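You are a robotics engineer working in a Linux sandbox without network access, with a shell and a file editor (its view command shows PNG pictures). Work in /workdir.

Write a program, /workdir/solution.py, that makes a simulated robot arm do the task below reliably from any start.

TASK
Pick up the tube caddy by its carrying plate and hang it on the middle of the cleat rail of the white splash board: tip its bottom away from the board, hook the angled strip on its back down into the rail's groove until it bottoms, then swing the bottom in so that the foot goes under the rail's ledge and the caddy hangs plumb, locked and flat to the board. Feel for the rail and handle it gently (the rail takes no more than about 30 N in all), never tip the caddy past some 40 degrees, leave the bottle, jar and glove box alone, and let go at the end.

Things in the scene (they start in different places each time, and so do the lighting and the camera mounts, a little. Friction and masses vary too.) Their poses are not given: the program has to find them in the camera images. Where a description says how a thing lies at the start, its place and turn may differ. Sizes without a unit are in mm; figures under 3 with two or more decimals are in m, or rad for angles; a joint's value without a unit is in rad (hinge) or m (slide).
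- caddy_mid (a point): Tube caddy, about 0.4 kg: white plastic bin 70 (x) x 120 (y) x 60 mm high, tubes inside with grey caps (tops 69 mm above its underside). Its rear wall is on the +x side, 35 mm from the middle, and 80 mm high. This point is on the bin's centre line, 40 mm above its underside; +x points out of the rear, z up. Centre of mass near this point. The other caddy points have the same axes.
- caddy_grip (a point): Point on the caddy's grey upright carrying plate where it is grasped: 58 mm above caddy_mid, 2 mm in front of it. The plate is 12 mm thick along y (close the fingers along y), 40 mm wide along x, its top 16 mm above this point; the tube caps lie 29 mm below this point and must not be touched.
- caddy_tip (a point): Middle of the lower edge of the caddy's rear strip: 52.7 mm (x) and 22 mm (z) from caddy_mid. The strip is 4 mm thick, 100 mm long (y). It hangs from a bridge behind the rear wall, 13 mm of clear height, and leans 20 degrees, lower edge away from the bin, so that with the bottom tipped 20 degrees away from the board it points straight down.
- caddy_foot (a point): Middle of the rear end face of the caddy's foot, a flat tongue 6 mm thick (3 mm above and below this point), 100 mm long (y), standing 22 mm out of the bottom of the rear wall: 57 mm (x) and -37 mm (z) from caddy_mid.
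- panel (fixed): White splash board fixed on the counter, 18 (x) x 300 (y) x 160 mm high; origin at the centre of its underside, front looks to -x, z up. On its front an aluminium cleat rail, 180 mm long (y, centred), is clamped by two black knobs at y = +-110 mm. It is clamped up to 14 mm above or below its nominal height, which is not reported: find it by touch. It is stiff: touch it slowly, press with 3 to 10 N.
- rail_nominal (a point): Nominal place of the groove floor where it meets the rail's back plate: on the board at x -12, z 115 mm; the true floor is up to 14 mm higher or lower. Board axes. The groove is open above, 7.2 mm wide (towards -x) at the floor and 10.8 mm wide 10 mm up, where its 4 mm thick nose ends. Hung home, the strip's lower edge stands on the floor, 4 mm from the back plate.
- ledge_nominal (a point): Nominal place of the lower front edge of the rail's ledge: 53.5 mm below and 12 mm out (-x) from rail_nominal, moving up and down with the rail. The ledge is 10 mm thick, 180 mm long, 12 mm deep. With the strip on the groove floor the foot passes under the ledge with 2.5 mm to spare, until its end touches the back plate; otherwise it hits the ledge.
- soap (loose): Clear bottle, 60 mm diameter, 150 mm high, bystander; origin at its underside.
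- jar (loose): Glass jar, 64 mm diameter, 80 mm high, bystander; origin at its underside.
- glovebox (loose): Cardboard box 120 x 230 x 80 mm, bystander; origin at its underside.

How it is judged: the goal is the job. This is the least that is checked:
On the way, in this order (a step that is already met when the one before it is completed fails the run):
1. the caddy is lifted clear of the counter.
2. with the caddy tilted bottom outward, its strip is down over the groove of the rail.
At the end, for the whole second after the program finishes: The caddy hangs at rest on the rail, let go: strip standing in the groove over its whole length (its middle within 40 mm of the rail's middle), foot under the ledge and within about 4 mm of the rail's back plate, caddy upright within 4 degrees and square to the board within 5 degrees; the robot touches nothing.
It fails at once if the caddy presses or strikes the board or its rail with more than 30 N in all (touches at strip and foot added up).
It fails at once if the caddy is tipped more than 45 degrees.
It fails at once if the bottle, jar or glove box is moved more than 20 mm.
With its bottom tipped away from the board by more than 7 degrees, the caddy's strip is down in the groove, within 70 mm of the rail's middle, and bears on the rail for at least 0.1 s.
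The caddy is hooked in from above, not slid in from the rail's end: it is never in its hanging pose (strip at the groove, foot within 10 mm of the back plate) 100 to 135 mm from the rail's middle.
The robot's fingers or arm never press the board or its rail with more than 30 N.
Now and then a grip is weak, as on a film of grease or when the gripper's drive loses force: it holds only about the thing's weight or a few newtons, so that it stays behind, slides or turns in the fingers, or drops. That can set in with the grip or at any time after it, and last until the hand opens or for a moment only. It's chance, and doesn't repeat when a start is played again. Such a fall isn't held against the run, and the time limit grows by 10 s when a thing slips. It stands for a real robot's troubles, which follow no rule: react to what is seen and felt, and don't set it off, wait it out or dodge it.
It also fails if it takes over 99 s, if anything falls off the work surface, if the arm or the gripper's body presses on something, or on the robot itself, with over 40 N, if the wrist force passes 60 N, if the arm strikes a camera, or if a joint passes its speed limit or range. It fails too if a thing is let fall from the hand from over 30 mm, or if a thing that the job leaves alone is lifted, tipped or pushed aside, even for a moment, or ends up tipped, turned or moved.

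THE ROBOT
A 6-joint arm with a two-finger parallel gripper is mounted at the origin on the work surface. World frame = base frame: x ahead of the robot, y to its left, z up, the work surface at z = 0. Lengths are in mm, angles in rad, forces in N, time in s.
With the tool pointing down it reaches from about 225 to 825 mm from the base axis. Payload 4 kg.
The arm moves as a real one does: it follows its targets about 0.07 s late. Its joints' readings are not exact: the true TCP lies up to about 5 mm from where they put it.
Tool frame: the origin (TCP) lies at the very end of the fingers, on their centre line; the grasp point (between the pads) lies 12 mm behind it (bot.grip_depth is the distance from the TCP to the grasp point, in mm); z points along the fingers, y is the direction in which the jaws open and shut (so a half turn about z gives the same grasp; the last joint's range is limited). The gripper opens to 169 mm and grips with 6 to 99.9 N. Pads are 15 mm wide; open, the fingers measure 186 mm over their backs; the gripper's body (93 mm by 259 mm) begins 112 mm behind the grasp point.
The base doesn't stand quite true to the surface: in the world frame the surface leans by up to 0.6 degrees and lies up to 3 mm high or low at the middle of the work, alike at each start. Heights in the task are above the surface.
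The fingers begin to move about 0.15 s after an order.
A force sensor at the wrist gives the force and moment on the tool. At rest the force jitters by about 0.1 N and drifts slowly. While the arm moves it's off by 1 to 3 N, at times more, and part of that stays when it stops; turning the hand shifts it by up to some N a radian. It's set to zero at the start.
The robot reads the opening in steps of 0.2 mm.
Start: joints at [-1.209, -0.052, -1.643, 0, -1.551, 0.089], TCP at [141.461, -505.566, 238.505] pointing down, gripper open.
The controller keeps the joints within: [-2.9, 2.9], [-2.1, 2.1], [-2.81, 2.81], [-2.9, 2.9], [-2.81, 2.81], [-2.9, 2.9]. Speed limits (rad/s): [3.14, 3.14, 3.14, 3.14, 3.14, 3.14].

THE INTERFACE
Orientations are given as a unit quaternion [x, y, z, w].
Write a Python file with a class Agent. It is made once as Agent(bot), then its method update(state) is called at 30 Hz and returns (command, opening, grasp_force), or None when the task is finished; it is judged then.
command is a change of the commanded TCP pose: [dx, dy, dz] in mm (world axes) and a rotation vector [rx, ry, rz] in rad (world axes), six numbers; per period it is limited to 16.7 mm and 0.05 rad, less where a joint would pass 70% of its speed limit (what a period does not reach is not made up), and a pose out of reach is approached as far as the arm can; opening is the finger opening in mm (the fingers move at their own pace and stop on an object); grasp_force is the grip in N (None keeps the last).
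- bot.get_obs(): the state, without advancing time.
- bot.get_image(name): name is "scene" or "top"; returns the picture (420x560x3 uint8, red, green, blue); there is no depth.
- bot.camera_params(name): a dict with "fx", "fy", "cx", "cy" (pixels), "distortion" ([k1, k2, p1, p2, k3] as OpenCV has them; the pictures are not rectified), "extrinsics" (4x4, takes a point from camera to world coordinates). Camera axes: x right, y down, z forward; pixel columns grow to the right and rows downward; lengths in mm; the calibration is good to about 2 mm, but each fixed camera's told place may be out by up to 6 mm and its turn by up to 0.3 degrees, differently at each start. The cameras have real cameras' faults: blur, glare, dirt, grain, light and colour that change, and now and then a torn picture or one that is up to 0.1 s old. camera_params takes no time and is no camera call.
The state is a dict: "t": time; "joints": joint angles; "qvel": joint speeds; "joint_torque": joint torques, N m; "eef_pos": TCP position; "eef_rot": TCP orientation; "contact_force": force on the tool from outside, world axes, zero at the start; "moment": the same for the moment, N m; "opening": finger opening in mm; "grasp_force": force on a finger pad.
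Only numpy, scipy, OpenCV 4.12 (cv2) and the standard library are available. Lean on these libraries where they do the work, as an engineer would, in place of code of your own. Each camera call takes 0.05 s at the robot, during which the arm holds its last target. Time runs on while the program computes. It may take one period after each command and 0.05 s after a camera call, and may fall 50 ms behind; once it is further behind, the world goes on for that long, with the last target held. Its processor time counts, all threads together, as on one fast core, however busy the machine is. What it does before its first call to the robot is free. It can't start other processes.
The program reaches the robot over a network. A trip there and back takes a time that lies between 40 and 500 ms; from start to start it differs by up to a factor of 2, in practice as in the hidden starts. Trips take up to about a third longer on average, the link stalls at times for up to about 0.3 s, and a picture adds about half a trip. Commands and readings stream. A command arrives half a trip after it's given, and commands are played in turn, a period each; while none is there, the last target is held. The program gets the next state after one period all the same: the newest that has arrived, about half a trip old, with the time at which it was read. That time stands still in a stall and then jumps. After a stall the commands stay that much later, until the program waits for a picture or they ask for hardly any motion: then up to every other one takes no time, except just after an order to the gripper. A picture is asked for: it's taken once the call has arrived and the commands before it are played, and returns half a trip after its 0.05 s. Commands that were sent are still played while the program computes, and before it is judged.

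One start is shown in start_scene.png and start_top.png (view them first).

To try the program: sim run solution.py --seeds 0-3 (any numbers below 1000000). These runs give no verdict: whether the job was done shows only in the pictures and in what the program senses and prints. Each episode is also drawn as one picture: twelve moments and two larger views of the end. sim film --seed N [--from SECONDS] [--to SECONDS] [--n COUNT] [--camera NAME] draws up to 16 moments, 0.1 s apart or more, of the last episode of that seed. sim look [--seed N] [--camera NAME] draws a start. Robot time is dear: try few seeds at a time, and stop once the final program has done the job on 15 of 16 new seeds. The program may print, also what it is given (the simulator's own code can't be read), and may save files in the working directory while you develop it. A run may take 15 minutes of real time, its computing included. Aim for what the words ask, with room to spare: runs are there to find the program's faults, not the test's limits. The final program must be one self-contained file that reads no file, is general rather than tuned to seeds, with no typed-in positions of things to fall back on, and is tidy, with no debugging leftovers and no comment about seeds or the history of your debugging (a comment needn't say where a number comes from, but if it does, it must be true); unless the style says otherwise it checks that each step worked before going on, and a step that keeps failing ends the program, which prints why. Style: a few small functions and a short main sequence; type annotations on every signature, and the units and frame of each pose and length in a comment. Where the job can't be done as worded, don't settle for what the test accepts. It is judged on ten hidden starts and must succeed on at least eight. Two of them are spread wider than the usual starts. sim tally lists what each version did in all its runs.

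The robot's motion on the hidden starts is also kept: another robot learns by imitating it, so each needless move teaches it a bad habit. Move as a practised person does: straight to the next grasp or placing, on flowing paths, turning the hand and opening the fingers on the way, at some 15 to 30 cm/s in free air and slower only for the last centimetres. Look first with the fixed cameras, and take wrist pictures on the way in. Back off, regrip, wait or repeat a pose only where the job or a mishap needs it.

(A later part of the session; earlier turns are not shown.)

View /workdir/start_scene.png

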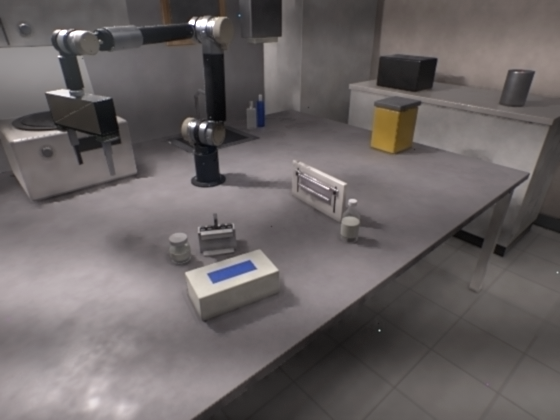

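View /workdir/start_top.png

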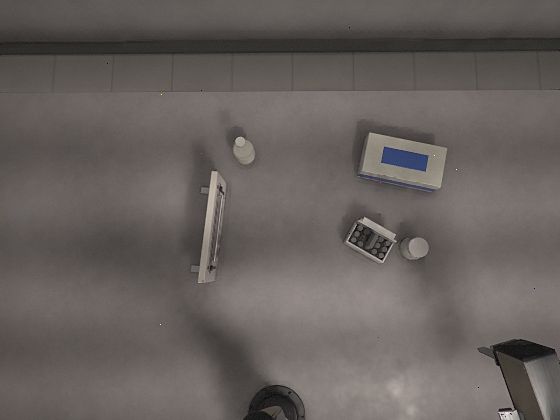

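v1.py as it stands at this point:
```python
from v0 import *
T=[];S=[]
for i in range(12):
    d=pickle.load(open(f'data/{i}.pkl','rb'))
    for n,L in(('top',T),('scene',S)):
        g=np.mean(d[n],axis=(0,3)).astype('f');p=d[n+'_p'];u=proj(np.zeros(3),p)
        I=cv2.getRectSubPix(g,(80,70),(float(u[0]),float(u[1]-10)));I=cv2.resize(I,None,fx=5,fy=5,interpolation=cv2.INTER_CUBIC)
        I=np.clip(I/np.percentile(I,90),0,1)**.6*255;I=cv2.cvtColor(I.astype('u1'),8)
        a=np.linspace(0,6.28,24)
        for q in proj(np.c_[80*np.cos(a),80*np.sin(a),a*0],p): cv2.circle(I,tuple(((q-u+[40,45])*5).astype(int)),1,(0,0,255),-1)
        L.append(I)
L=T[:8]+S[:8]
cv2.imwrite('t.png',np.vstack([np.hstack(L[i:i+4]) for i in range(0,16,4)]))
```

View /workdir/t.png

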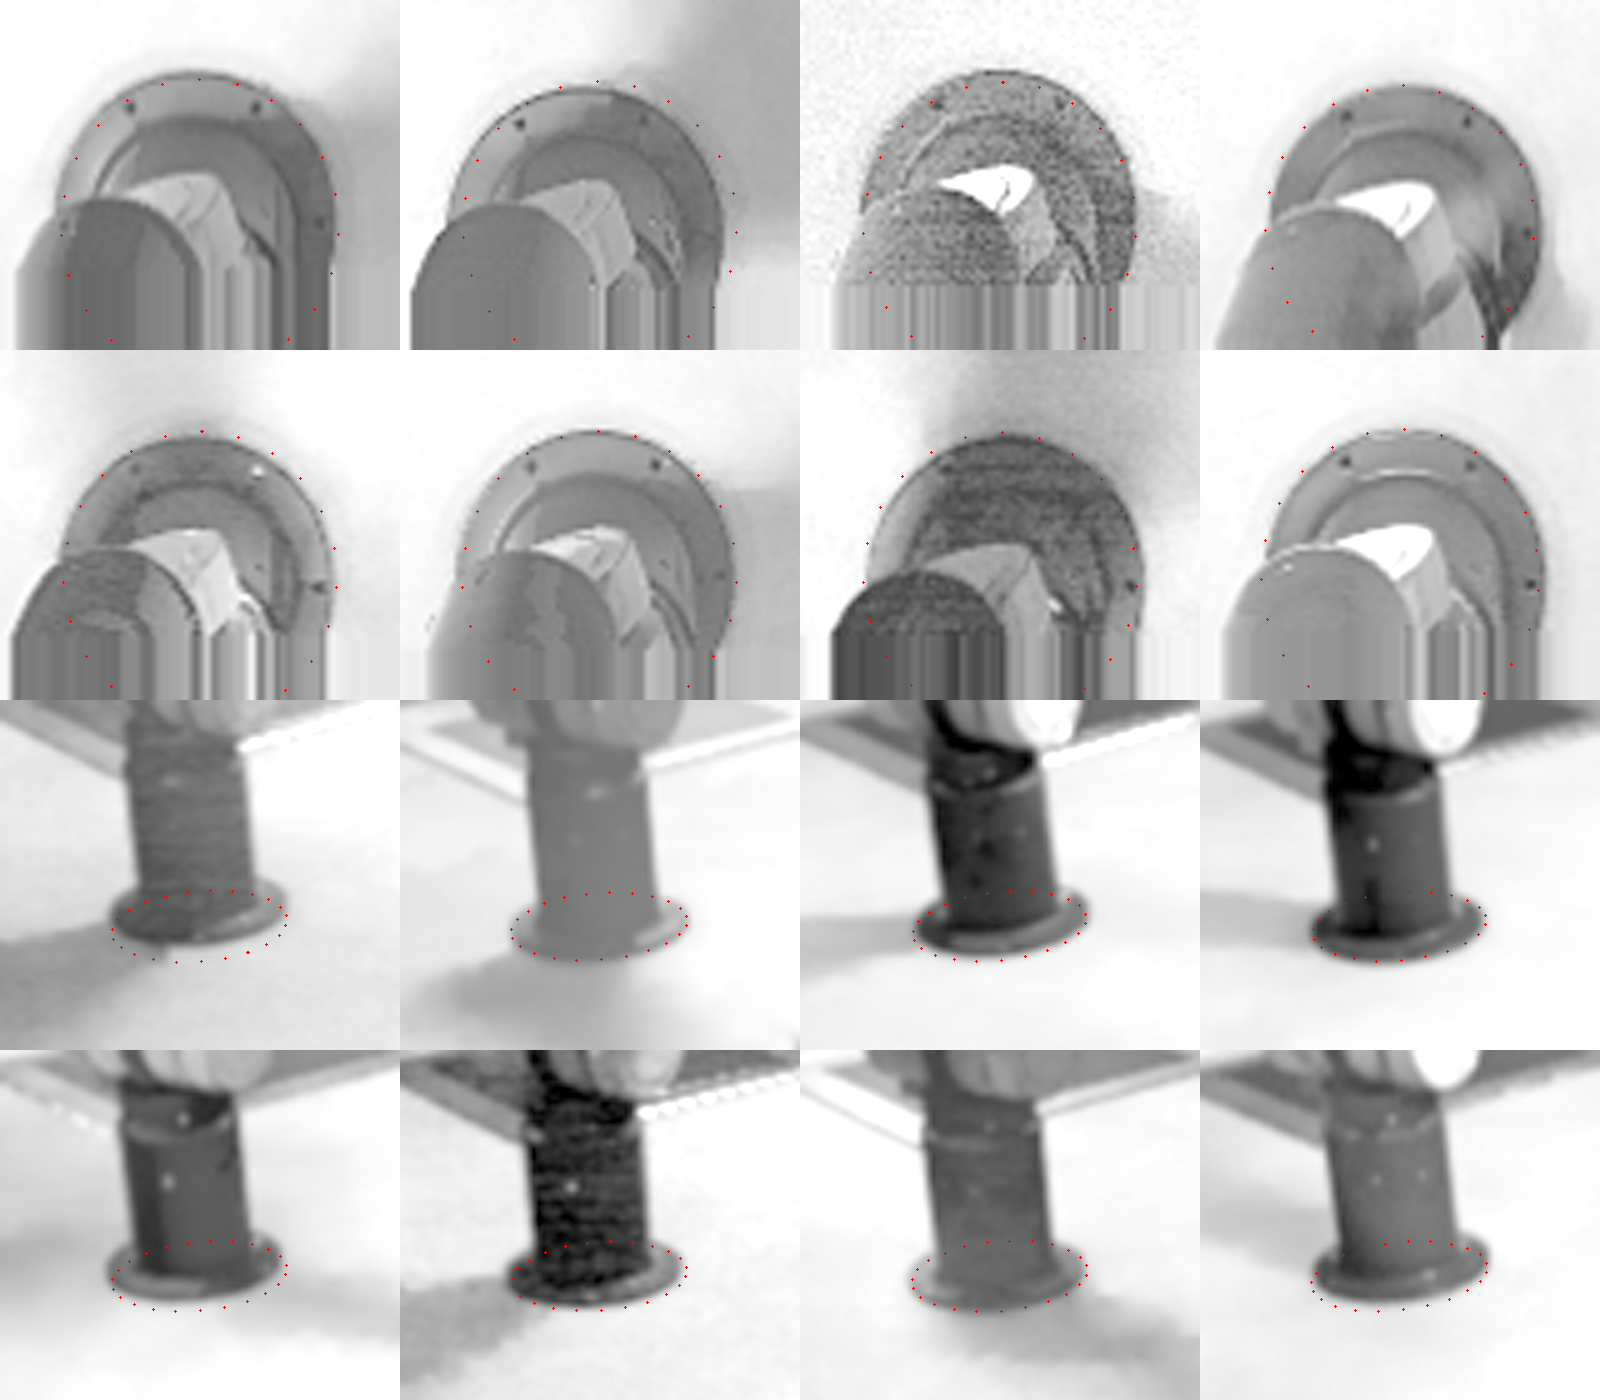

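```bash
cd /workdir; cat > vis.py <<'E'
from __future__ import annotations

from typing import Any, Callable, Generator

import cv2
import numpy as np
from scipy.optimize import least_squares
from scipy.spatial.transform import Rotation as Rot

Array = np.ndarray
Pose = np.ndarray                  # 4x4, translation in mm
Face = tuple[Array, Array, str]    # corners (mm), outward normal, name of its shade


class Mishap(Exception):
    """A step did not work; the text says why."""


def pose(xyz: Any = (0, 0, 0), yaw: float = 0.0, pitch: float = 0.0) -> Pose:
    """Pose at xyz (mm), turned by yaw about z and then by pitch about its own y (rad)."""
    out = np.eye(4)
    out[:3, :3] = Rot.from_euler("ZY", [yaw, pitch]).as_matrix()
    out[:3, 3] = xyz
    return out


def apply(frame: Pose, points: Array) -> Array:
    """Points (mm) given in a frame, expressed in that frame's parent."""
    return points @ frame[:3, :3].T + frame[:3, 3]


def box(name: str, x0: float, x1: float, y0: float, y1: float, z0: float, z1: float) -> list[Face]:
    """Faces of an axis-aligned box (mm, in the frame of the thing it belongs to)."""
    ends = np.array([[x0, y0, z0], [x1, y1, z1]], float)
    faces = []
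    for axis in range(3):
        for side in (0, 1):
            pick = np.roll([[side, 0, 0], [side, 0, 1], [side, 1, 1], [side, 1, 0]], axis, 1)
            faces.append((ends[pick, [0, 1, 2]], np.eye(3)[axis] * (2 * side - 1), f"{name}{axis}{side}"))
    return faces


def disc(name: str, centre: Any, radius: float, normal: Any, across: Any) -> list[Face]:
    """A round face (mm); across is a unit vector in its plane."""
    angle = np.linspace(0, 2 * np.pi, 12, endpoint=False)[:, None]
    rim = np.cos(angle) * across + np.sin(angle) * np.cross(normal, across)
    return [(centre + radius * rim, np.array(normal, float), name)]


def caddy_model() -> list[list[Face]]:
    """The caddy's parts, lowest first (mm, from caddy_mid)."""
    caps = [f for x in (-20, 0, 20) for y in (-44, -22, 22, 44)
            for f in disc("cap", (x - 1, y, 29), 8, (0, 0, 1), (1, 0, 0))]
    return [box("white", 35, 57, -50, 50, -40, -34), box("white", -35, 35, -60, 60, -40, 20),
            box("inside", -32, 32, -57, 57, 20, 20)[5:], caps, box("white", 32, 35, -60, 60, 20, 40),
            box("white", 49, 53.5, -50, 50, 22, 36), box("white", 35, 51, -50, 50, 36, 40),
            box("plate", -22, 18, -6, 6, 29, 74)]


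def board_model(rise: float) -> list[list[Face]]:
    """The board's parts, hindmost first (mm, board frame); the rail is rise mm above nominal."""
    z = 115 + rise
    parts = [box("stay", 9, 40, -120, -100, 0, 6) + box("stay", 9, 40, 100, 120, 0, 6),
             box("board", -9, 9, -150, 150, 0, 160)]
    for y in (-110, 110):
        parts += [box("slot", -9, -9, y - 3, y + 3, SL0, SL1)[:1], box("plate", -12, -9, y - 20, y + 12 + 8 * (y < 0), z - EAR, z + EAR2) if y > 0 else box("plate", -12, -9, y - 12, y + 20, z - EAR, z + EAR2)]
    parts += [box("plate", -12, -9, -90, 90, z - BOT, z + TOP), box("ledge", -24, -12, -90, 90, z - 53.5, z - 43.5),
              box("nose", -25, -12, -90, 90, z - 6, z + 10)]
    return parts + [disc("knob", (KX, y, z + KZ), KR, (-1, 0, 0), (0, 1, 0)) for y in (-110, 110)]
SL0,SL1,EAR,EAR2,BOT,TOP,KX,KZ,KR=30,138,10,10,66,14,-20,0,8

class View:
    """A grey picture from a fixed camera, with the camera's calibration."""

    def __init__(self, pictures: list[Array], params: dict[str, Any]) -> None:
        grey = np.mean(pictures, axis=(0, 3), dtype=np.float32)
        self.grey = np.log(grey + 10)
        self.params = params
        self.mount = np.array(params["extrinsics"], float)  # camera to world, mm

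    def project(self, points: Array) -> Array:
        """Pixels of world points (mm)."""
        p = self.params
        local = (points - self.mount[:3, 3]) @ self.mount[:3, :3]
        xy = local[..., :2] / local[..., 2:]
        r2 = (xy ** 2).sum(-1, keepdims=True)
        k1, k2, _, _, k3 = p["distortion"]
        return xy * (1 + r2 * (k1 + r2 * (k2 + r2 * k3))) * [p["fx"], p["fy"]] + [p["cx"], p["cy"]]

    def sample(self, points: Array) -> Array:
        """Log brightness at a two-dimensional array of world points (mm)."""
        return cv2.remap(self.grey, self.project(points).astype(np.float32), None,
                         cv2.INTER_LINEAR, borderMode=cv2.BORDER_REPLICATE)


def detail(image: Array, fine: float = 0.8, coarse: float = 4.0) -> Array:
    """Band-pass filter (sigmas in pixels) that drops grain and uneven light."""
    return cv2.GaussianBlur(image, (0, 0), fine) - cv2.GaussianBlur(image, (0, 0), coarse)


def true_up(top: View) -> None:
    """Shift the top camera so that the robot's dark base flange is seen at the world origin."""
    angle = np.radians(np.arange(-95, 60, 2.0))
    radial = np.c_[np.cos(angle), np.sin(angle), 0 * angle]
    steps = np.arange(-16, 16.1, 0.5)
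    shifts = np.array([[x, y, 0] for x in steps for y in steps])  # mm, world
    rim = shifts[:, None] + radial * FLANGE + [0, 0, 10]
    edge = np.clip(top.sample(rim + 2.5 * radial) - top.sample(rim - 2.5 * radial), -0.5, 0.5).mean(1)
    if edge.max() > 0.1:
        top.mount[:3, 3] -= shifts[edge.argmax()]
    return edge.max(), shifts[edge.argmax()]
FLANGE=79

def search(top: View, height: float, patches: list[tuple[float, ...]], yaws: Array) -> tuple[Array, float]:
    """Best x, y (mm, world) and yaw (rad) of a flat pattern at a height (mm), and its score.

    Each patch is (x from, x to, half width in y, shade), in mm in the thing's frame.
    """
    cell = 3.0
    xs, ys = np.meshgrid(np.arange(120, 950, cell), np.arange(-600, 600, cell))
    plan = detail(top.sample(np.dstack([xs, ys, np.full_like(xs, height)])))
    half = int(max(p[2] for p in patches) / cell) + 8
    u, v = np.meshgrid(*[cell * np.arange(-half, half + 1, dtype=np.float32)] * 2)
    found = []
    for yaw in yaws:
        x, y = np.cos(yaw) * u + np.sin(yaw) * v, np.cos(yaw) * v - np.sin(yaw) * u
        pattern = np.zeros_like(x)
        for x0, x1, wide, shade in patches:
            inside = np.minimum(np.minimum(x - x0, x1 - x), wide - abs(y))
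            pattern += np.clip(inside / cell + 0.5, 0, 1) * (shade - pattern)
        pattern = detail(pattern.astype(np.float32))
        _, score, _, (col, row) = cv2.minMaxLoc(cv2.matchTemplate(plan, pattern / np.linalg.norm(pattern), cv2.TM_CCORR))
        found.append((score, xs[0, col + half], ys[row + half, 0], yaw))
    score, *best = max(found)
    return np.array(best), score


def misfit(view: View, parts: list[list[Face]], frame: Pose, window: tuple[int, ...]) -> Array:
    """What is left of a window of the picture after drawing the parts at frame with the best shades."""
    fine = 4
    left, upper, width, height = window
    eye = apply(np.linalg.inv(frame), view.mount[:3, 3])
    canvas = np.zeros((height * fine, width * fine), np.uint8)
    shades: dict[str, int] = {}
    for corners, normal, name in (face for part in parts for face in part):
        if (eye - corners[0]) @ normal > 0:
            pixels = (view.project(apply(frame, corners)) - [left, upper] + 0.5) * fine - 0.5
            cv2.fillConvexPoly(canvas, np.rint(pixels * 16).astype(np.int32),
                               shades.setdefault(name, len(shades) + 1), shift=4)
    layers = [cv2.resize(np.float32(canvas == k), (width, height), interpolation=cv2.INTER_AREA) for k in shades.values()]
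    basis = np.array([detail(layer, 1.0).ravel() for layer in layers], float)
    seen = detail(view.grey[upper:upper + height, left:left + width]).ravel()
    weights = np.linalg.solve(basis @ basis.T + 1e-3 * np.eye(len(basis)), basis @ seen)
    global DBG; DBG=(seen.reshape(height,width),(weights@basis).reshape(height,width))
    return (seen - weights @ basis) / seen.std()


def fit(view: View, scene: Callable[[Array], tuple[list[list[Face]], Pose]], guess: Array, step: Any) -> tuple[Array, float]:
    """Refine the numbers that scene() turns into parts and a world pose; also the share of detail explained."""
    parts, frame = scene(guess)
    pixels = view.project(apply(frame, np.vstack([face[0] for part in parts for face in part])))
    low = np.maximum(pixels.min(0).astype(int) - 7, 0)
    high = np.minimum(pixels.max(0).astype(int) + 8, view.grey.shape[::-1])
    window = (*low, *(high - low))

    def residual(x: Array) -> Array:
        return misfit(view, *scene(guess + x * step), window)

    def slope(x: Array) -> Array:
        return np.array([residual(x + d) - residual(x - d) for d in 0.5 * np.eye(len(x))]).T

    best = least_squares(residual, np.zeros(len(guess)), slope, method="lm", xtol=0.02, ftol=1e-3, max_nfev=10)
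    residual(best.x)
    return guess + best.x * step, 1 - float(np.mean(best.fun ** 2))
E
cat > v2.py <<'E'
import vis,pickle,time
from vis import *
np.set_printoptions(precision=2,suppress=True,linewidth=200)
CM=caddy_model();L=[];R=[]
def pic():
    a,b=vis.DBG;I=np.hstack([a,b,a-b])/a.std()*40+128;I=cv2.resize(I,None,fx=3,fy=3,interpolation=cv2.INTER_CUBIC);o=np.zeros((400,900));h,w=min(400,I.shape[0]),min(900,I.shape[1]);o[:h,:w]=I[:h,:w];return o
for i in range(16):
    d=pickle.load(open(f'data/{i}.pkl','rb'));t=time.process_time()
    top=View(d['top'][:1],d['top_p']);sc=View(d['scene'][:1],d['scene_p'])
    e=true_up(top)
    c,cs=search(top,65,[(-36,36,61,1),(-32,32,57,-1),(32,54,50,1)],np.radians(np.arange(0,360,10)))
    b,bs=search(top,160,[(-9,9,150,1)],np.radians(np.arange(30,150,3)));t1=time.process_time()-t
    c,q=fit(top,lambda v:(CM,pose((v[0],v[1],40),v[2])),c,[2,2,.03]);p1=pic()
    b,q2=fit(top,lambda v:(board_model(0),pose((v[0],v[1],0),v[2])),b,[2,2,.015]);p2=pic()
    B=pose((b[0],b[1],0),b[2])
    r,q3=fit(sc,lambda v:(board_model(v[2]),B@pose((0,v[0],v[1]))),np.zeros(3),[4,4,4]);p3=pic()
    print(i,round(e[0],2),e[1],c,round(q,2),b,round(q2,2),r,round(q3,2),round(t1,2),round(time.process_time()-t,2))
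    L.append(np.hstack([p1[:,:650],p2[:,:600],p3]));R.append((c,b,r))
cv2.imwrite('t.png',np.vstack(L[:5]).clip(0,255).astype('u1'));pickle.dump(R,open('fine.pkl','wb'))
E
OMP_NUM_THREADS=1 OPENBLAS_NUM_THREADS=1 python3 v2.py
```

View /workdir/t.png

```text
0 0.48 [10.5  2.5  0. ] [573.48 -99.81   1.01] 0.74 [583.   236.16   1.45] 0.64 [-2.97 -1.72 -0.2 ] 0.32 0.47 1.51
1 0.47 [2. 8. 0.] [ 492.13 -142.69    5.75] 0.72 [646.91 250.19   1.98] 0.82 [-5.69 -0.45 -2.43] 0.49 0.44 2.3
2 0.46 [11.5  0.   0. ] [ 596.4  -194.95    4.07] 0.7 [509.79 242.92   1.5 ] 0.68 [-4.07  4.29 -4.4 ] 0.51 0.54 2.13
3 0.49 [ 5.5 -4.5  0. ] [484.02 -57.82   5.32] 0.73 [553.15 160.35   1.77] 0.7 [ 0.38 -3.39  0.46] 0.4 0.5 1.78
4 0.46 [2.  1.5 0. ] [480.11   0.9    1.26] 0.79 [504.01 212.28   1.49] 0.73 [-3.77  7.68 -0.9 ] 0.48 0.49 1.98
5 0.48 [6.  1.5 0. ] [519.24 -52.74   5.99] 0.7 [607.15 112.98   1.61] 0.83 [-3.42  1.93 -8.2 ] 0.35 0.47 1.71
6 0.49 [ 3.5 -5.   0. ] [570.69 -93.62   5.67] 0.76 [625.09 113.82   1.66] 0.76 [-2.73 -1.52  8.98] 0.54 0.41 1.58
7 0.48 [ 5. -4.  0.] [ 430.32 -298.76    1.74] 0.67 [534.44 344.33   1.58] 0.64 [-6.33  3.67 -3.53] 0.66 0.41 1.33
8 0.5 [ 6. -2.  0.] [ 428.76 -248.3     5.32] 0.69 [497.36 221.84   1.88] 0.76 [-9.01  1.25 -3.33] 0.63 0.35 1.3
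9 0.46 [13.5  3.   0. ] [644.84   2.18   2.71] 0.71 [579.58 293.55   1.88] 0.54 [-2.48 -6.   11.2 ] 0.39 0.44 1.51
10 0.5 [6.5 0.5 0. ] [ 561.13 -111.94    0.51] 0.71 [519.07 212.41   1.53] 0.73 [-11.49   4.73  -1.54] 0.62 0.36 1.43
11 0.24 [-2. -3.  0.] [ 575.72 -234.99    3.87] 0.76 [594.34 122.09   1.46] 0.75 [ 7.77 -4.34 -4.24] 0.49 0.44 1.45
12 0.49 [6.5 4.5 0. ] [ 551.06 -137.42    0.24] 0.67 [584.98 281.76   1.55] 0.79 [-11.76   4.21 -18.78] 0.79 0.37 1.64
13 0.46 [9.5 1.5 0. ] [557.91 -55.16   5.22] 0.77 [450.57 264.5    1.59] 0.62 [-1.89 -1.81 -9.08] 0.46 0.45 1.46
14 0.49 [2.  2.5 0. ] [485.   -51.28   5.03] 0.76 [477.97 289.32   1.93] 0.77 [-1.7   7.03 -3.93] 0.85 0.35 1.23
15 0.49 [3.5 2.  0. ] [585.07 -39.8    3.54] 0.63 [518.52 256.13   1.48] 0.82 [-6.91  4.47 -4.56] 0.75 0.36 1.33
```

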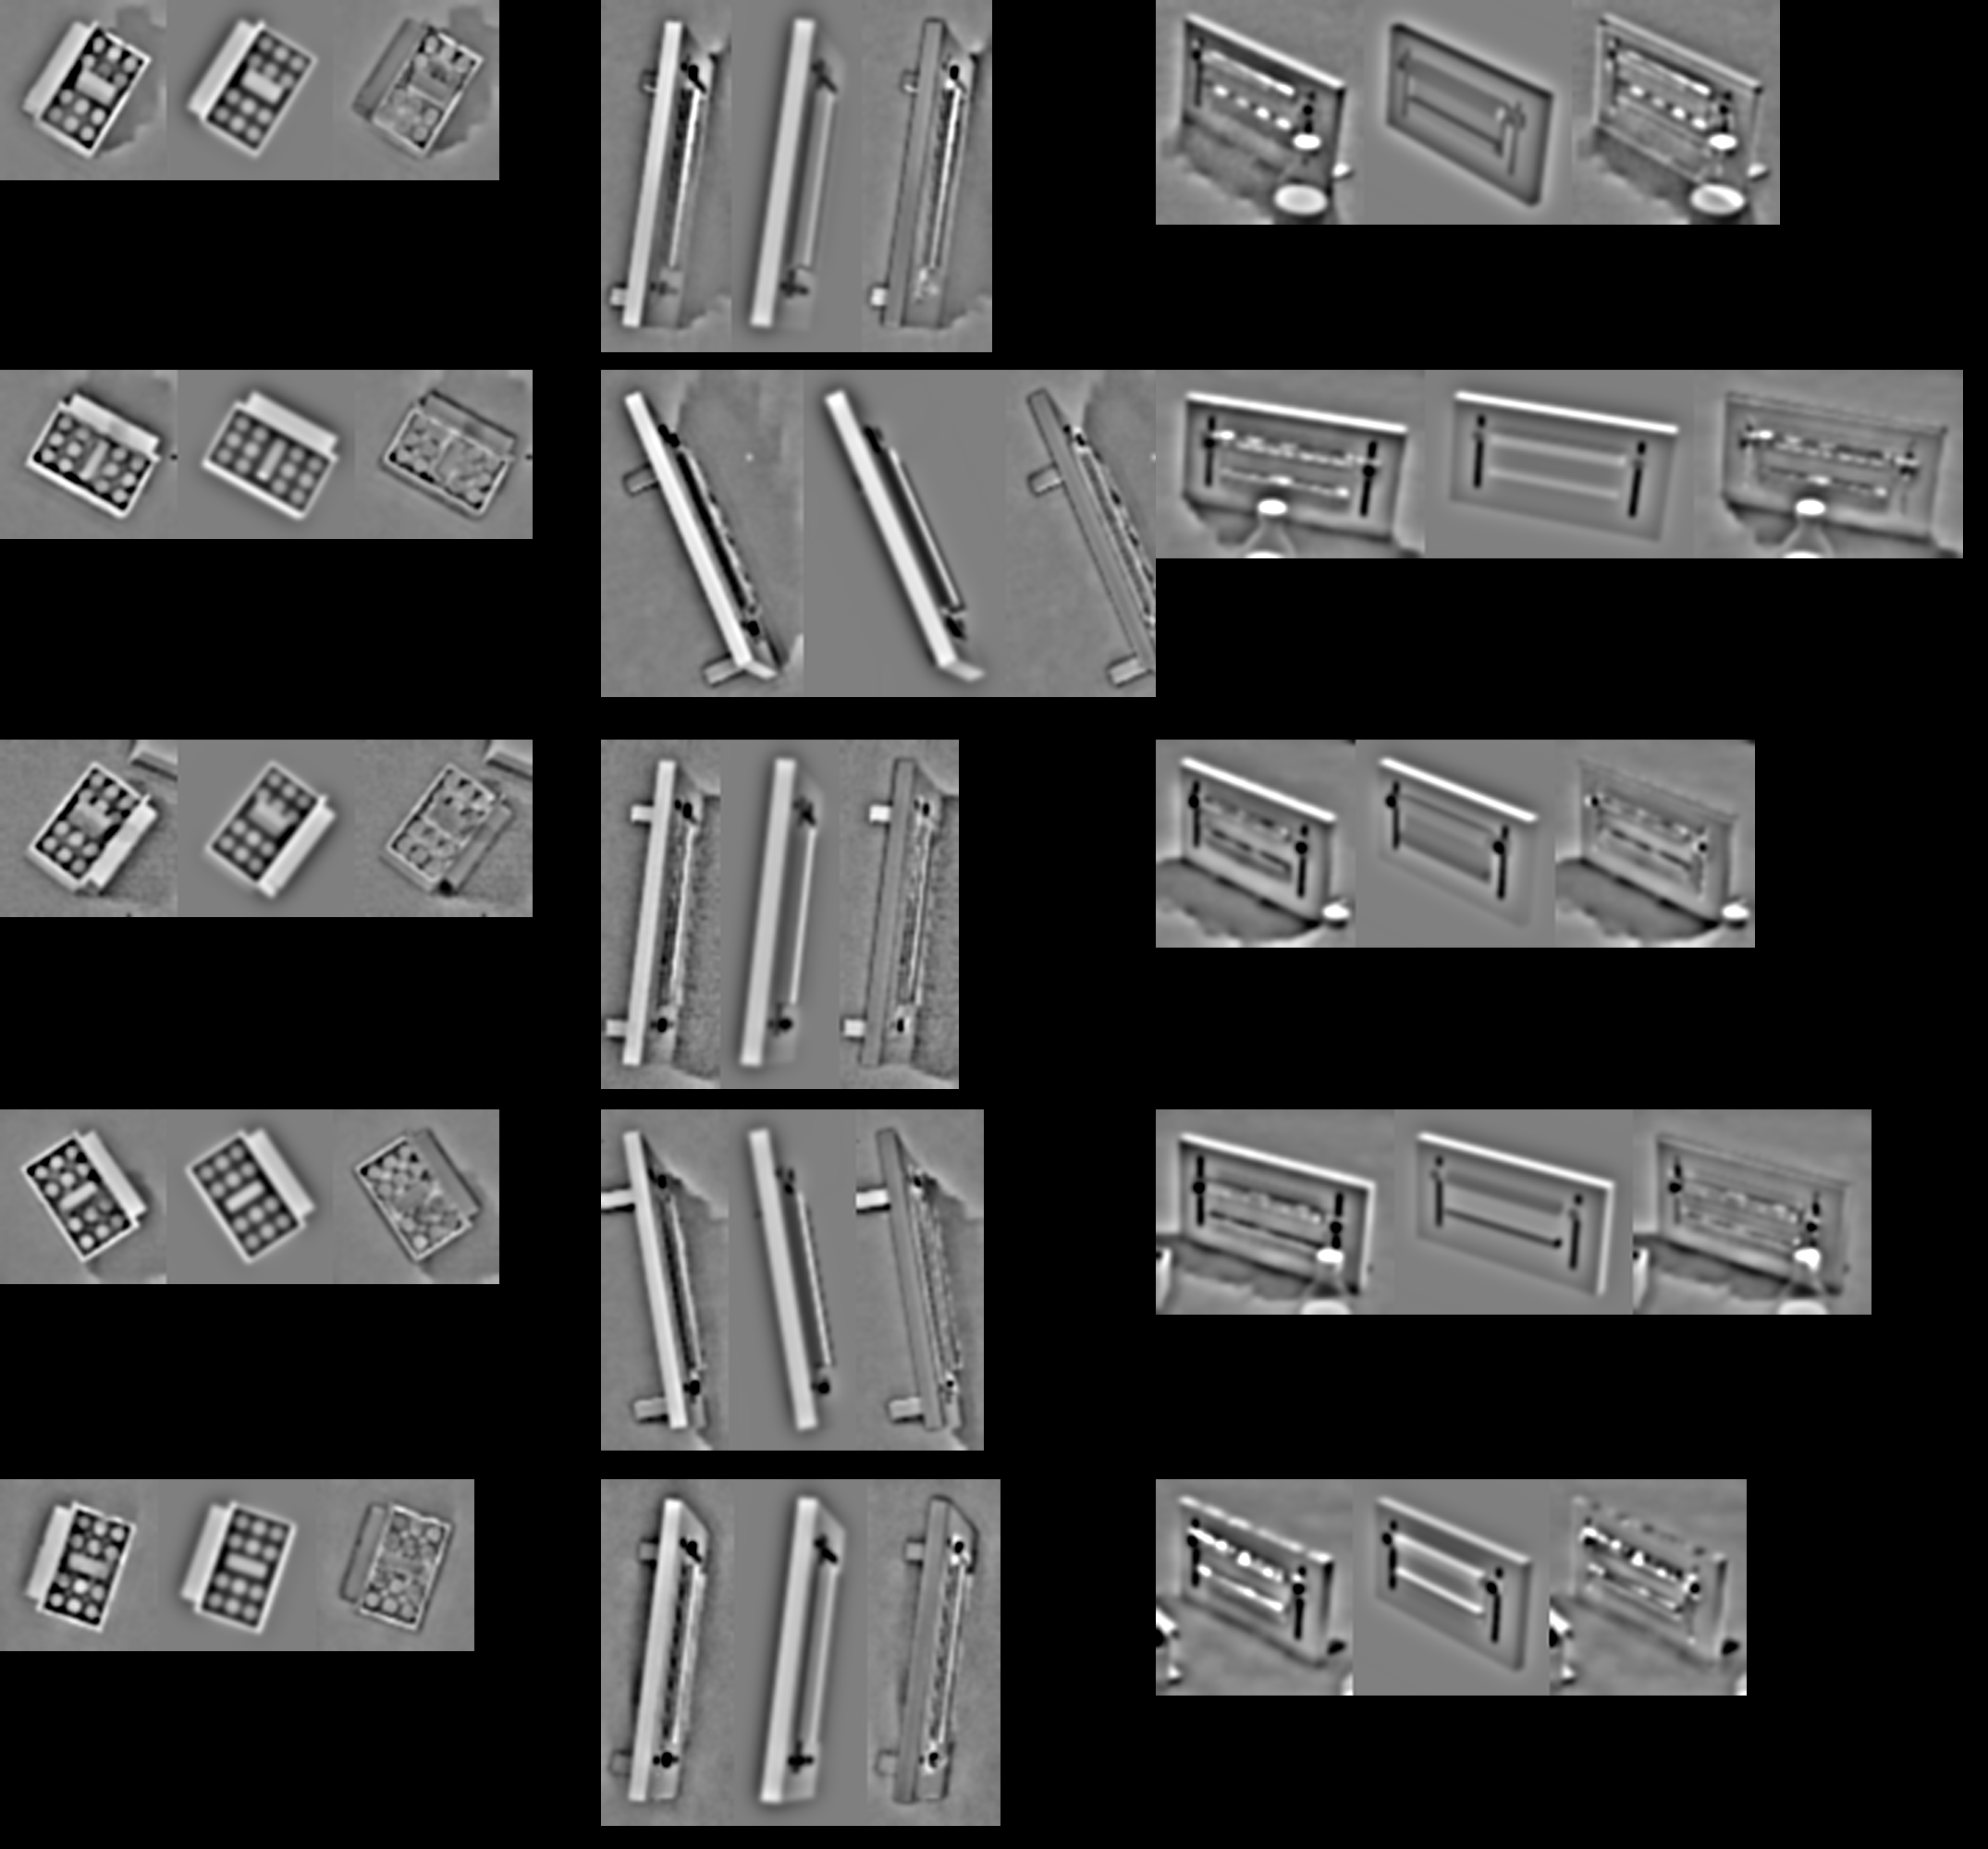

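```bash
cd /workdir; python3 - <<'E'
s=open('vis.py').read()
s=s.replace("radial * FLANGE + [0, 0, 10]","radial * FLANGE").replace("FLANGE=79","FLANGE=81")
open('vis.py','w').write(s)
E
cat > v3.py <<'E'
import vis,pickle,time
from vis import *
np.set_printoptions(precision=2,suppress=True,linewidth=200)
for F in (79,80,81,82,83):
    vis.FLANGE=F;o=[]
    for i in range(16):
        d=pickle.load(open(f'data/{i}.pkl','rb'));top=View(d['top'][:1],d['top_p']);e=true_up(top);o.append([e[0],*e[1]])
    print(F,np.mean(o,0),np.std(o,0))
vis.FLANGE=81
def bare(): return [box("board", -9, 9, -150, 150, 0, 160)]+[box("slot", -9, -9, y - 3, y + 3, 30, 138)[:1] for y in(-110,110)]
L=[];R=[]
for i in range(16):
  d=pickle.load(open(f'data/{i}.pkl','rb'));top=View(d['top'][:1],d['top_p']);true_up(top)
  b,bs=search(top,160,[(-9,9,150,1)],np.radians(np.arange(30,150,3)))
  b,q2=fit(top,lambda v:(board_model(0),pose((v[0],v[1],0),v[2])),b,[2,2,.015]);B=pose((b[0],b[1],0),b[2])
  for k in range(2):
    sc=View(d['scene'][k:k+1],d['scene_p'])
    def face(B,x,ys,zs):
        Y,Z=np.meshgrid(ys,zs);return sc.sample(apply(B,np.dstack([Y*0+x,Y,Z])))
    ys=np.arange(-200,201,2.);zs=np.arange(-20,211,2.)
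    I=detail(face(B,-9,ys,zs),1,6);Y,Z=np.meshgrid(ys[15:-15],zs[15:-15])
    T=detail(np.float32(((abs(Y)<150)&(abs(Z-165)<5))*.5-1.*((abs(abs(Y)-110)<4)&(abs(Z-84)<54))),1,6)
    _,m,_,l=cv2.minMaxLoc(cv2.matchTemplate(I,T,cv2.TM_CCORR));g=2.*(np.array(l)-15)
    r,q=fit(sc,lambda v:(bare(),B@pose((0,v[0],v[1]))),g,[4,4]);B2=B@pose((0,*r))
    zs=np.arange(90,140,.5)
    P=np.array([face(B2,-20,y+np.array([-7,-5,5,7.]),zs).mean(1) for y in(-110,110)])
    P=cv2.GaussianBlur(P,(25,1),4,sigmaY=0)
    print(i,g,r,round(q,2),zs[P.argmin(1)]-115,zs[P.sum(0).argmin()]-115)
  I=face(B2,-9,np.arange(180,-180,-.75),np.arange(190,-20,-.75));I=np.clip((I-I.mean())/I.std()*50+128,0,255).astype('u1');I=cv2.cvtColor(I,8)
  for z in(160,138,30,0):I[int((190-z)/.75),::6]=(0,0,255)
  L.append(I);R.append((B2,zs[P.sum(0).argmin()]-115))
cv2.imwrite('s.png',np.vstack([np.hstack(L[i:i+4]) for i in range(0,16,4)]))
E
OMP_NUM_THREADS=1 OPENBLAS_NUM_THREADS=1 python3 v3.py
```

View /workdir/s.png

```text
79 [0.46 3.28 0.53 0.  ] [0.06 3.86 3.37 0.  ]
80 [0.47 1.84 0.84 0.  ] [0.06 3.87 3.46 0.  ]
81 [0.47 0.75 1.31 0.  ] [0.06 3.96 3.49 0.  ]
82 [ 0.47 -0.44  1.94  0.  ] [0.06 3.8  3.68 0.  ]
83 [ 0.46 -1.78  2.31  0.  ] [0.06 3.8  3.54 0.  ]
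0 [ 0. 14.] [ 0.87 13.33] 0.35 [3. 3.] 3.0
0 [ 0. 14.] [ 0.96 12.97] 0.33 [4. 3.] 3.5
1 [-2.  0.] [-1.48  0.51] 0.44 [-12. -12.] -12.0
1 [-2.  0.] [-1.49  0.52] 0.44 [-12.  -12.5] -12.0
2 [0. 4.] [1.52 4.88] 0.43 [-3.5 -3.5] -3.5
2 [0. 4.] [1.49 4.86] 0.42 [-3.5 -3.5] -3.5
3 [ 6. -4.] [ 4.64 -3.55] 0.35 [-16.5 -18. ] -17.5
3 [ 6. -4.] [ 4.65 -3.55] 0.36 [-16.5 -18. ] -17.5
4 [2. 8.] [2.75 7.56] 0.29 [-0.5 -2.5] -1.5
4 [2. 8.] [2.72 7.56] 0.29 [-0.5 -2.5] -1.5
5 [0. 2.] [0.79 2.58] 0.34 [-19.5 -20. ] -19.5
5 [0. 2.] [0.91 2.57] 0.34 [-18.5 -19.5] -19.0
6 [4. 0.] [ 3.9  -0.64] 0.4 [8.  8.5] 8.5
6 [4. 0.] [ 3.81 -0.83] 0.4 [8.5 8.5] 8.5
7 [-2.  4.] [-2.23  4.48] 0.63 [-12. -11.] -11.5
7 [-2.  4.] [-2.21  4.48] 0.63 [-12.  -11.5] -11.5
8 [-4. -8.] [-4.88 -6.5 ] 0.42 [4. 3.] 3.5
8 [-4. -8.] [-4.87 -6.58] 0.42 [4. 3.] 3.5
9 [-2.  8.] [-1.62  7.82] 0.29 [ 1. -1.] -0.5
9 [-2.  8.] [-1.63  7.81] 0.29 [ 1. -1.] -0.5
10 [-8.  6.] [-7.04  5.25] 0.43 [-4.  -6.5] -5.0
10 [-8.  6.] [-7.02  5.24] 0.43 [-4. -6.] -5.0
11 [12. -4.] [12. -4.] 0.36 [-15. -15.] -15.0
11 [12. -4.] [12. -4.] 0.36 [-15. -15.] -15.0
12 [-6. -6.] [-7.24  4.18] 0.63 [-18.5 -20.5] -19.5
12 [-6. -6.] [-7.28  4.35] 0.63 [-18.5 -21. ] -19.5
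13 [ 4. -2.] [ 4.17 -1.88] 0.4 [-18.5 -18.5] -18.5
13 [ 4. -2.] [ 4.29 -1.72] 0.4 [-18.5 -19. ] -19.0
14 [2. 4.] [ 2.36 14.89] 0.5 [-11.5 -13.5] -13.0
14 [2. 4.] [ 2.29 14.96] 0.49 [-12.5 -13. ] -13.0
15 [-2.  2.] [-1.77  8.04] 0.49 [-9. -9.] -9.0
15 [-2.  2.] [-1.75  8.1 ] 0.49 [-9.  -9.5] -9.0
```

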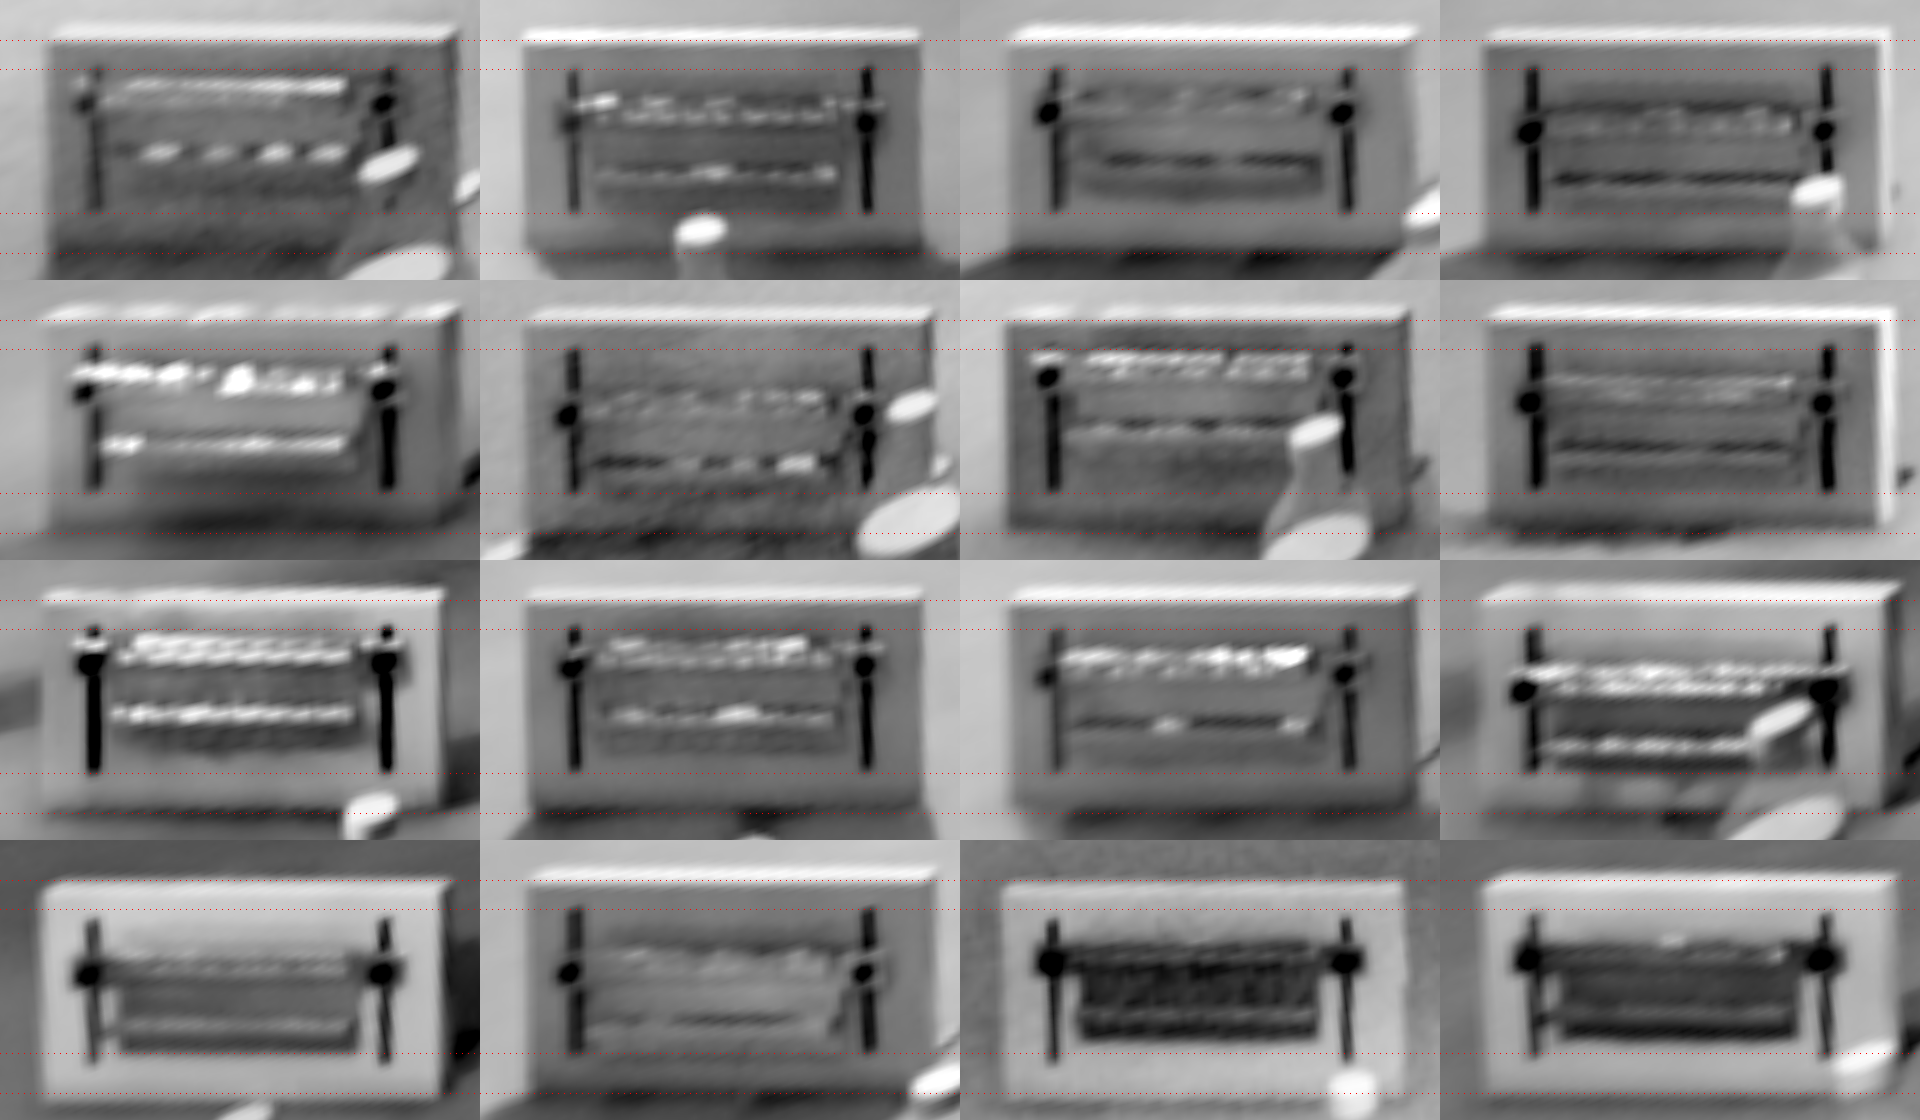

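```bash
cd /workdir; cat > v4.py <<'E'
import vis,pickle,time
from vis import *
np.set_printoptions(precision=2,suppress=True,linewidth=200)
vis.KZ=-5;vis.SL1=140;vis.SL0=32;vis.EAR=15;vis.EAR2=5
def face(sc,B,x,ys,zs):
    Y,Z=np.meshgrid(ys,zs);return sc.sample(apply(B,np.dstack([Y*0+x,Y,Z])))
def knob(sc,B2):
    zs=np.arange(90,132,.5)
    P=np.array([face(sc,B2,-20,y+np.array([-7,-5,5,7.]),zs).mean(1) for y in(-110,110)])
    P=cv2.GaussianBlur(P,(25,1),4,sigmaY=0);return zs[P.sum(0).argmin()]-110
D=[]
for i in range(16):
    d=pickle.load(open(f'data/{i}.pkl','rb'));top=View(d['top'][:1],d['top_p']);true_up(top)
    b,bs=search(top,160,[(-9,9,150,1)],np.radians(np.arange(30,150,3)))
    b,q2=fit(top,lambda v:(board_model(0),pose((v[0],v[1],0),v[2])),b,[2,2,.015]);B=pose((b[0],b[1],0),b[2])
    sc=View(d['scene'][:1],d['scene_p'])
    ys=np.arange(-200,201,2.);zs=np.arange(-20,211,2.)
    I=detail(face(sc,B,-9,ys,zs),1,6);Y,Z=np.meshgrid(ys[15:-15],zs[15:-15])
    T=detail(np.float32(((abs(Y)<150)&(abs(Z-165)<5))*.5-1.*((abs(abs(Y)-110)<4)&(abs(Z-86)<54))),1,6)
    _,m,_,l=cv2.minMaxLoc(cv2.matchTemplate(I,T,cv2.TM_CCORR));g=2.*(np.array(l)-15)
    D.append([sc,B,np.r_[g,knob(sc,B@pose((0,*g)))]])
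def refit():
  for e in D:
    sc,B,g=e[:3];r,q=fit(sc,lambda v:(board_model(v[2]),B@pose((0,v[0],v[1]))),g,[4,4,4]);e[3:]=[r];print(g,r,round(q,2),knob(sc,B@pose((0,*r[:2]))))
def cost():
    c=0
    for sc,B,g,r in D:
        u=sc.project(apply(B,np.array([0,0,80.]))).astype(int);c+=np.mean(misfit(sc,board_model(r[2]),B@pose((0,*r[:2])),(u[0]-48,u[1]-40,96,80))**2)
    return c/16
for it in range(2):
  refit()
  for n in 'SL0 SL1 EAR EAR2 BOT TOP KX KZ KR'.split():
    v=getattr(vis,n);o=[]
    for dv in(-6,-4,-2,0,2,4,6): setattr(vis,n,v+dv);o.append(cost())
    setattr(vis,n,v+2*(np.argmin(o)-3));print(n,getattr(vis,n),np.array(o)*100)
refit()
A=[]
for sc,B,g,r in D:
    I=face(sc,B@pose((0,r[0],r[1]+r[2])),-12,np.arange(160,-160,-.25),np.arange(170,20,-.25));A.append((I-I.mean())/I.std())
I=cv2.cvtColor(np.clip(np.mean(A,0)*60+128,0,255).astype('u1'),8)
for z in range(45,150,10):I[int((170-z)*4),::12]=(0,0,255) if z!=115 else (0,255,0)
cv2.imwrite('s.png',I)
E
OMP_NUM_THREADS=1 OPENBLAS_NUM_THREADS=1 python3 v4.py
```

View /workdir/s.png

```text
[ 0.  14.   7.5] [-0.23 13.19  7.74] 0.47 8.5
[-2.   0.  -6.5] [ -1.43   0.41 -11.22] 0.52 -7.0
[2. 6. 1.] [-0.32  5.22  0.32] 0.5 2.0
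[  6.  -4. -12.] [  4.44  -3.49 -11.56] 0.44 -12.5
[2.  8.  3.5] [0.68 7.83 4.45] 0.49 3.5
[  0.   2. -14.] [  0.   2. -14.] 0.38 -14.0
[ 4.   0.  12.5] [ 2.72 -0.77 14.96] 0.55 13.5
[-2.  4. -6.] [-2.67  4.35 -5.14] 0.67 -6.5
[-4.  -8.   9.5] [-5.31 -6.84  8.09] 0.68 8.5
[0. 8. 4.] [-1.59  7.42  4.4 ] 0.4 5.0
[-8.   6.  -0.5] [-8.47  5.39 -0.69] 0.63 0.0
[ 12.  -4. -10.] [  9.82  -4.05 -10.57] 0.54 -9.5
[-6.  -6.  -4.5] [-7.87 -2.69 -8.39] 0.76 -7.5
[  4.   -2.  -13.5] [  2.2   -1.76 -11.6 ] 0.46 -13.5
[2. 4. 3.] [ 2.21  7.39 -1.04] 0.86 -0.5
[-2.  2.  2.] [-1.91  4.5  -3.09] 0.76 -0.5
SL0 34 [49.22 48.98 48.77 48.65 48.63 48.68 48.82]
SL1 140 [48.91 48.73 48.63 48.63 48.71 48.88 49.1 ]
EAR 9 [48.52 48.55 48.59 48.63 48.7  48.83 49.01]
EAR2 9 [49.24 49.02 48.77 48.52 48.35 48.28 48.31]
BOT 68 [49.24 48.98 48.59 48.28 48.13 48.14 48.32]
TOP 14 [48.5  48.27 48.13 48.13 48.23 48.49 48.84]
KX -18 [50.1  49.39 48.72 48.13 47.84 47.88 48.36]
KZ -7 [49.07 48.29 47.81 47.84 48.4  49.34 50.42]
KR 8 [48.2  48.07 47.86 47.81 47.97 48.34 48.9 ]
[ 0.  14.   7.5] [ 0.33 13.36  7.57] 0.47 8.0
[-2.   0.  -6.5] [ -1.45   0.34 -12.35] 0.52 -7.0
[2. 6. 1.] [0.18 5.05 1.79] 0.52 2.0
[  6.  -4. -12.] [  4.68  -3.55 -11.21] 0.46 -12.0
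[2.  8.  3.5] [1.12 7.77 8.02] 0.55 3.5
[  0.   2. -14.] [  0.42   2.35 -13.48] 0.4 -14.0
[ 4.   0.  12.5] [ 3.01 -0.62 15.93] 0.57 13.5
[-2.  4. -6.] [-2.55  4.39 -4.18] 0.68 -6.5
[-4.  -8.   9.5] [-5.22 -6.93  8.15] 0.69 9.0
[0. 8. 4.] [-1.48  7.35  5.29] 0.4 5.0
[-8.   6.  -0.5] [-8.37  5.48 -0.42] 0.64 0.0
[ 12.  -4. -10.] [10.09 -4.11 -9.49] 0.56 -9.5
[-6.  -6.  -4.5] [-7.8  -3.2  -7.37] 0.76 -7.0
[  4.   -2.  -13.5] [  2.73  -1.91 -11.69] 0.47 -13.0
[2. 4. 3.] [ 2.12  6.66 -0.01] 0.85 0.5
[-2.  2.  2.] [-2.05  3.74 -1.26] 0.76 0.0
SL0 34 [48.03 47.81 47.68 47.65 47.7  47.83 48.04]
SL1 140 [48.02 47.81 47.67 47.65 47.73 47.9  48.13]
EAR 15 [47.76 47.71 47.68 47.65 47.63 47.61 47.59]
EAR2 9 [47.99 47.77 47.63 47.59 47.66 47.84 48.1 ]
BOT 70 [48.67 48.21 47.82 47.59 47.56 47.7  48.01]
TOP 14 [48.02 47.71 47.56 47.56 47.68 47.96 48.35]
KX -16 [49.71 48.9  48.14 47.56 47.34 47.59 48.19]
KZ -9 [48.6  47.81 47.33 47.34 47.92 48.99 50.14]
KR 8 [47.83 47.64 47.45 47.33 47.41 47.73 48.33]
[ 0.  14.   7.5] [ 0.54 13.37  7.61] 0.48 8.0
[-2.   0.  -6.5] [ -1.42   0.33 -10.49] 0.53 -7.0
[2. 6. 1.] [0.81 5.19 2.36] 0.53 2.0
[  6.  -4. -12.] [  5.    -3.53 -10.71] 0.46 -12.5
[2.  8.  3.5] [1.08 7.7  7.31] 0.55 4.0
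[  0.   2. -14.] [  0.62   2.33 -13.01] 0.4 -14.5
[ 4.   0.  12.5] [ 3.15 -0.65 16.44] 0.57 13.5
[-2.  4. -6.] [-2.48  4.21 -3.62] 0.68 -6.5
[-4.  -8.   9.5] [-5.1  -6.97  8.78] 0.7 9.0
[0. 8. 4.] [-1.22  7.59  5.63] 0.4 4.5
[-8.   6.  -0.5] [-8.12  5.4  -0.28] 0.64 0.0
[ 12.  -4. -10.] [10.45 -4.36 -8.98] 0.57 -9.5
[-6.  -6.  -4.5] [-7.72 -2.44 -6.78] 0.77 -7.5
[  4.   -2.  -13.5] [  2.95  -2.02 -11.37] 0.47 -13.0
[2. 4. 3.] [2.27 6.8  1.71] 0.85 0.5
[-2.  2.  2.] [-1.95  3.5   0.4 ] 0.77 0.5
```

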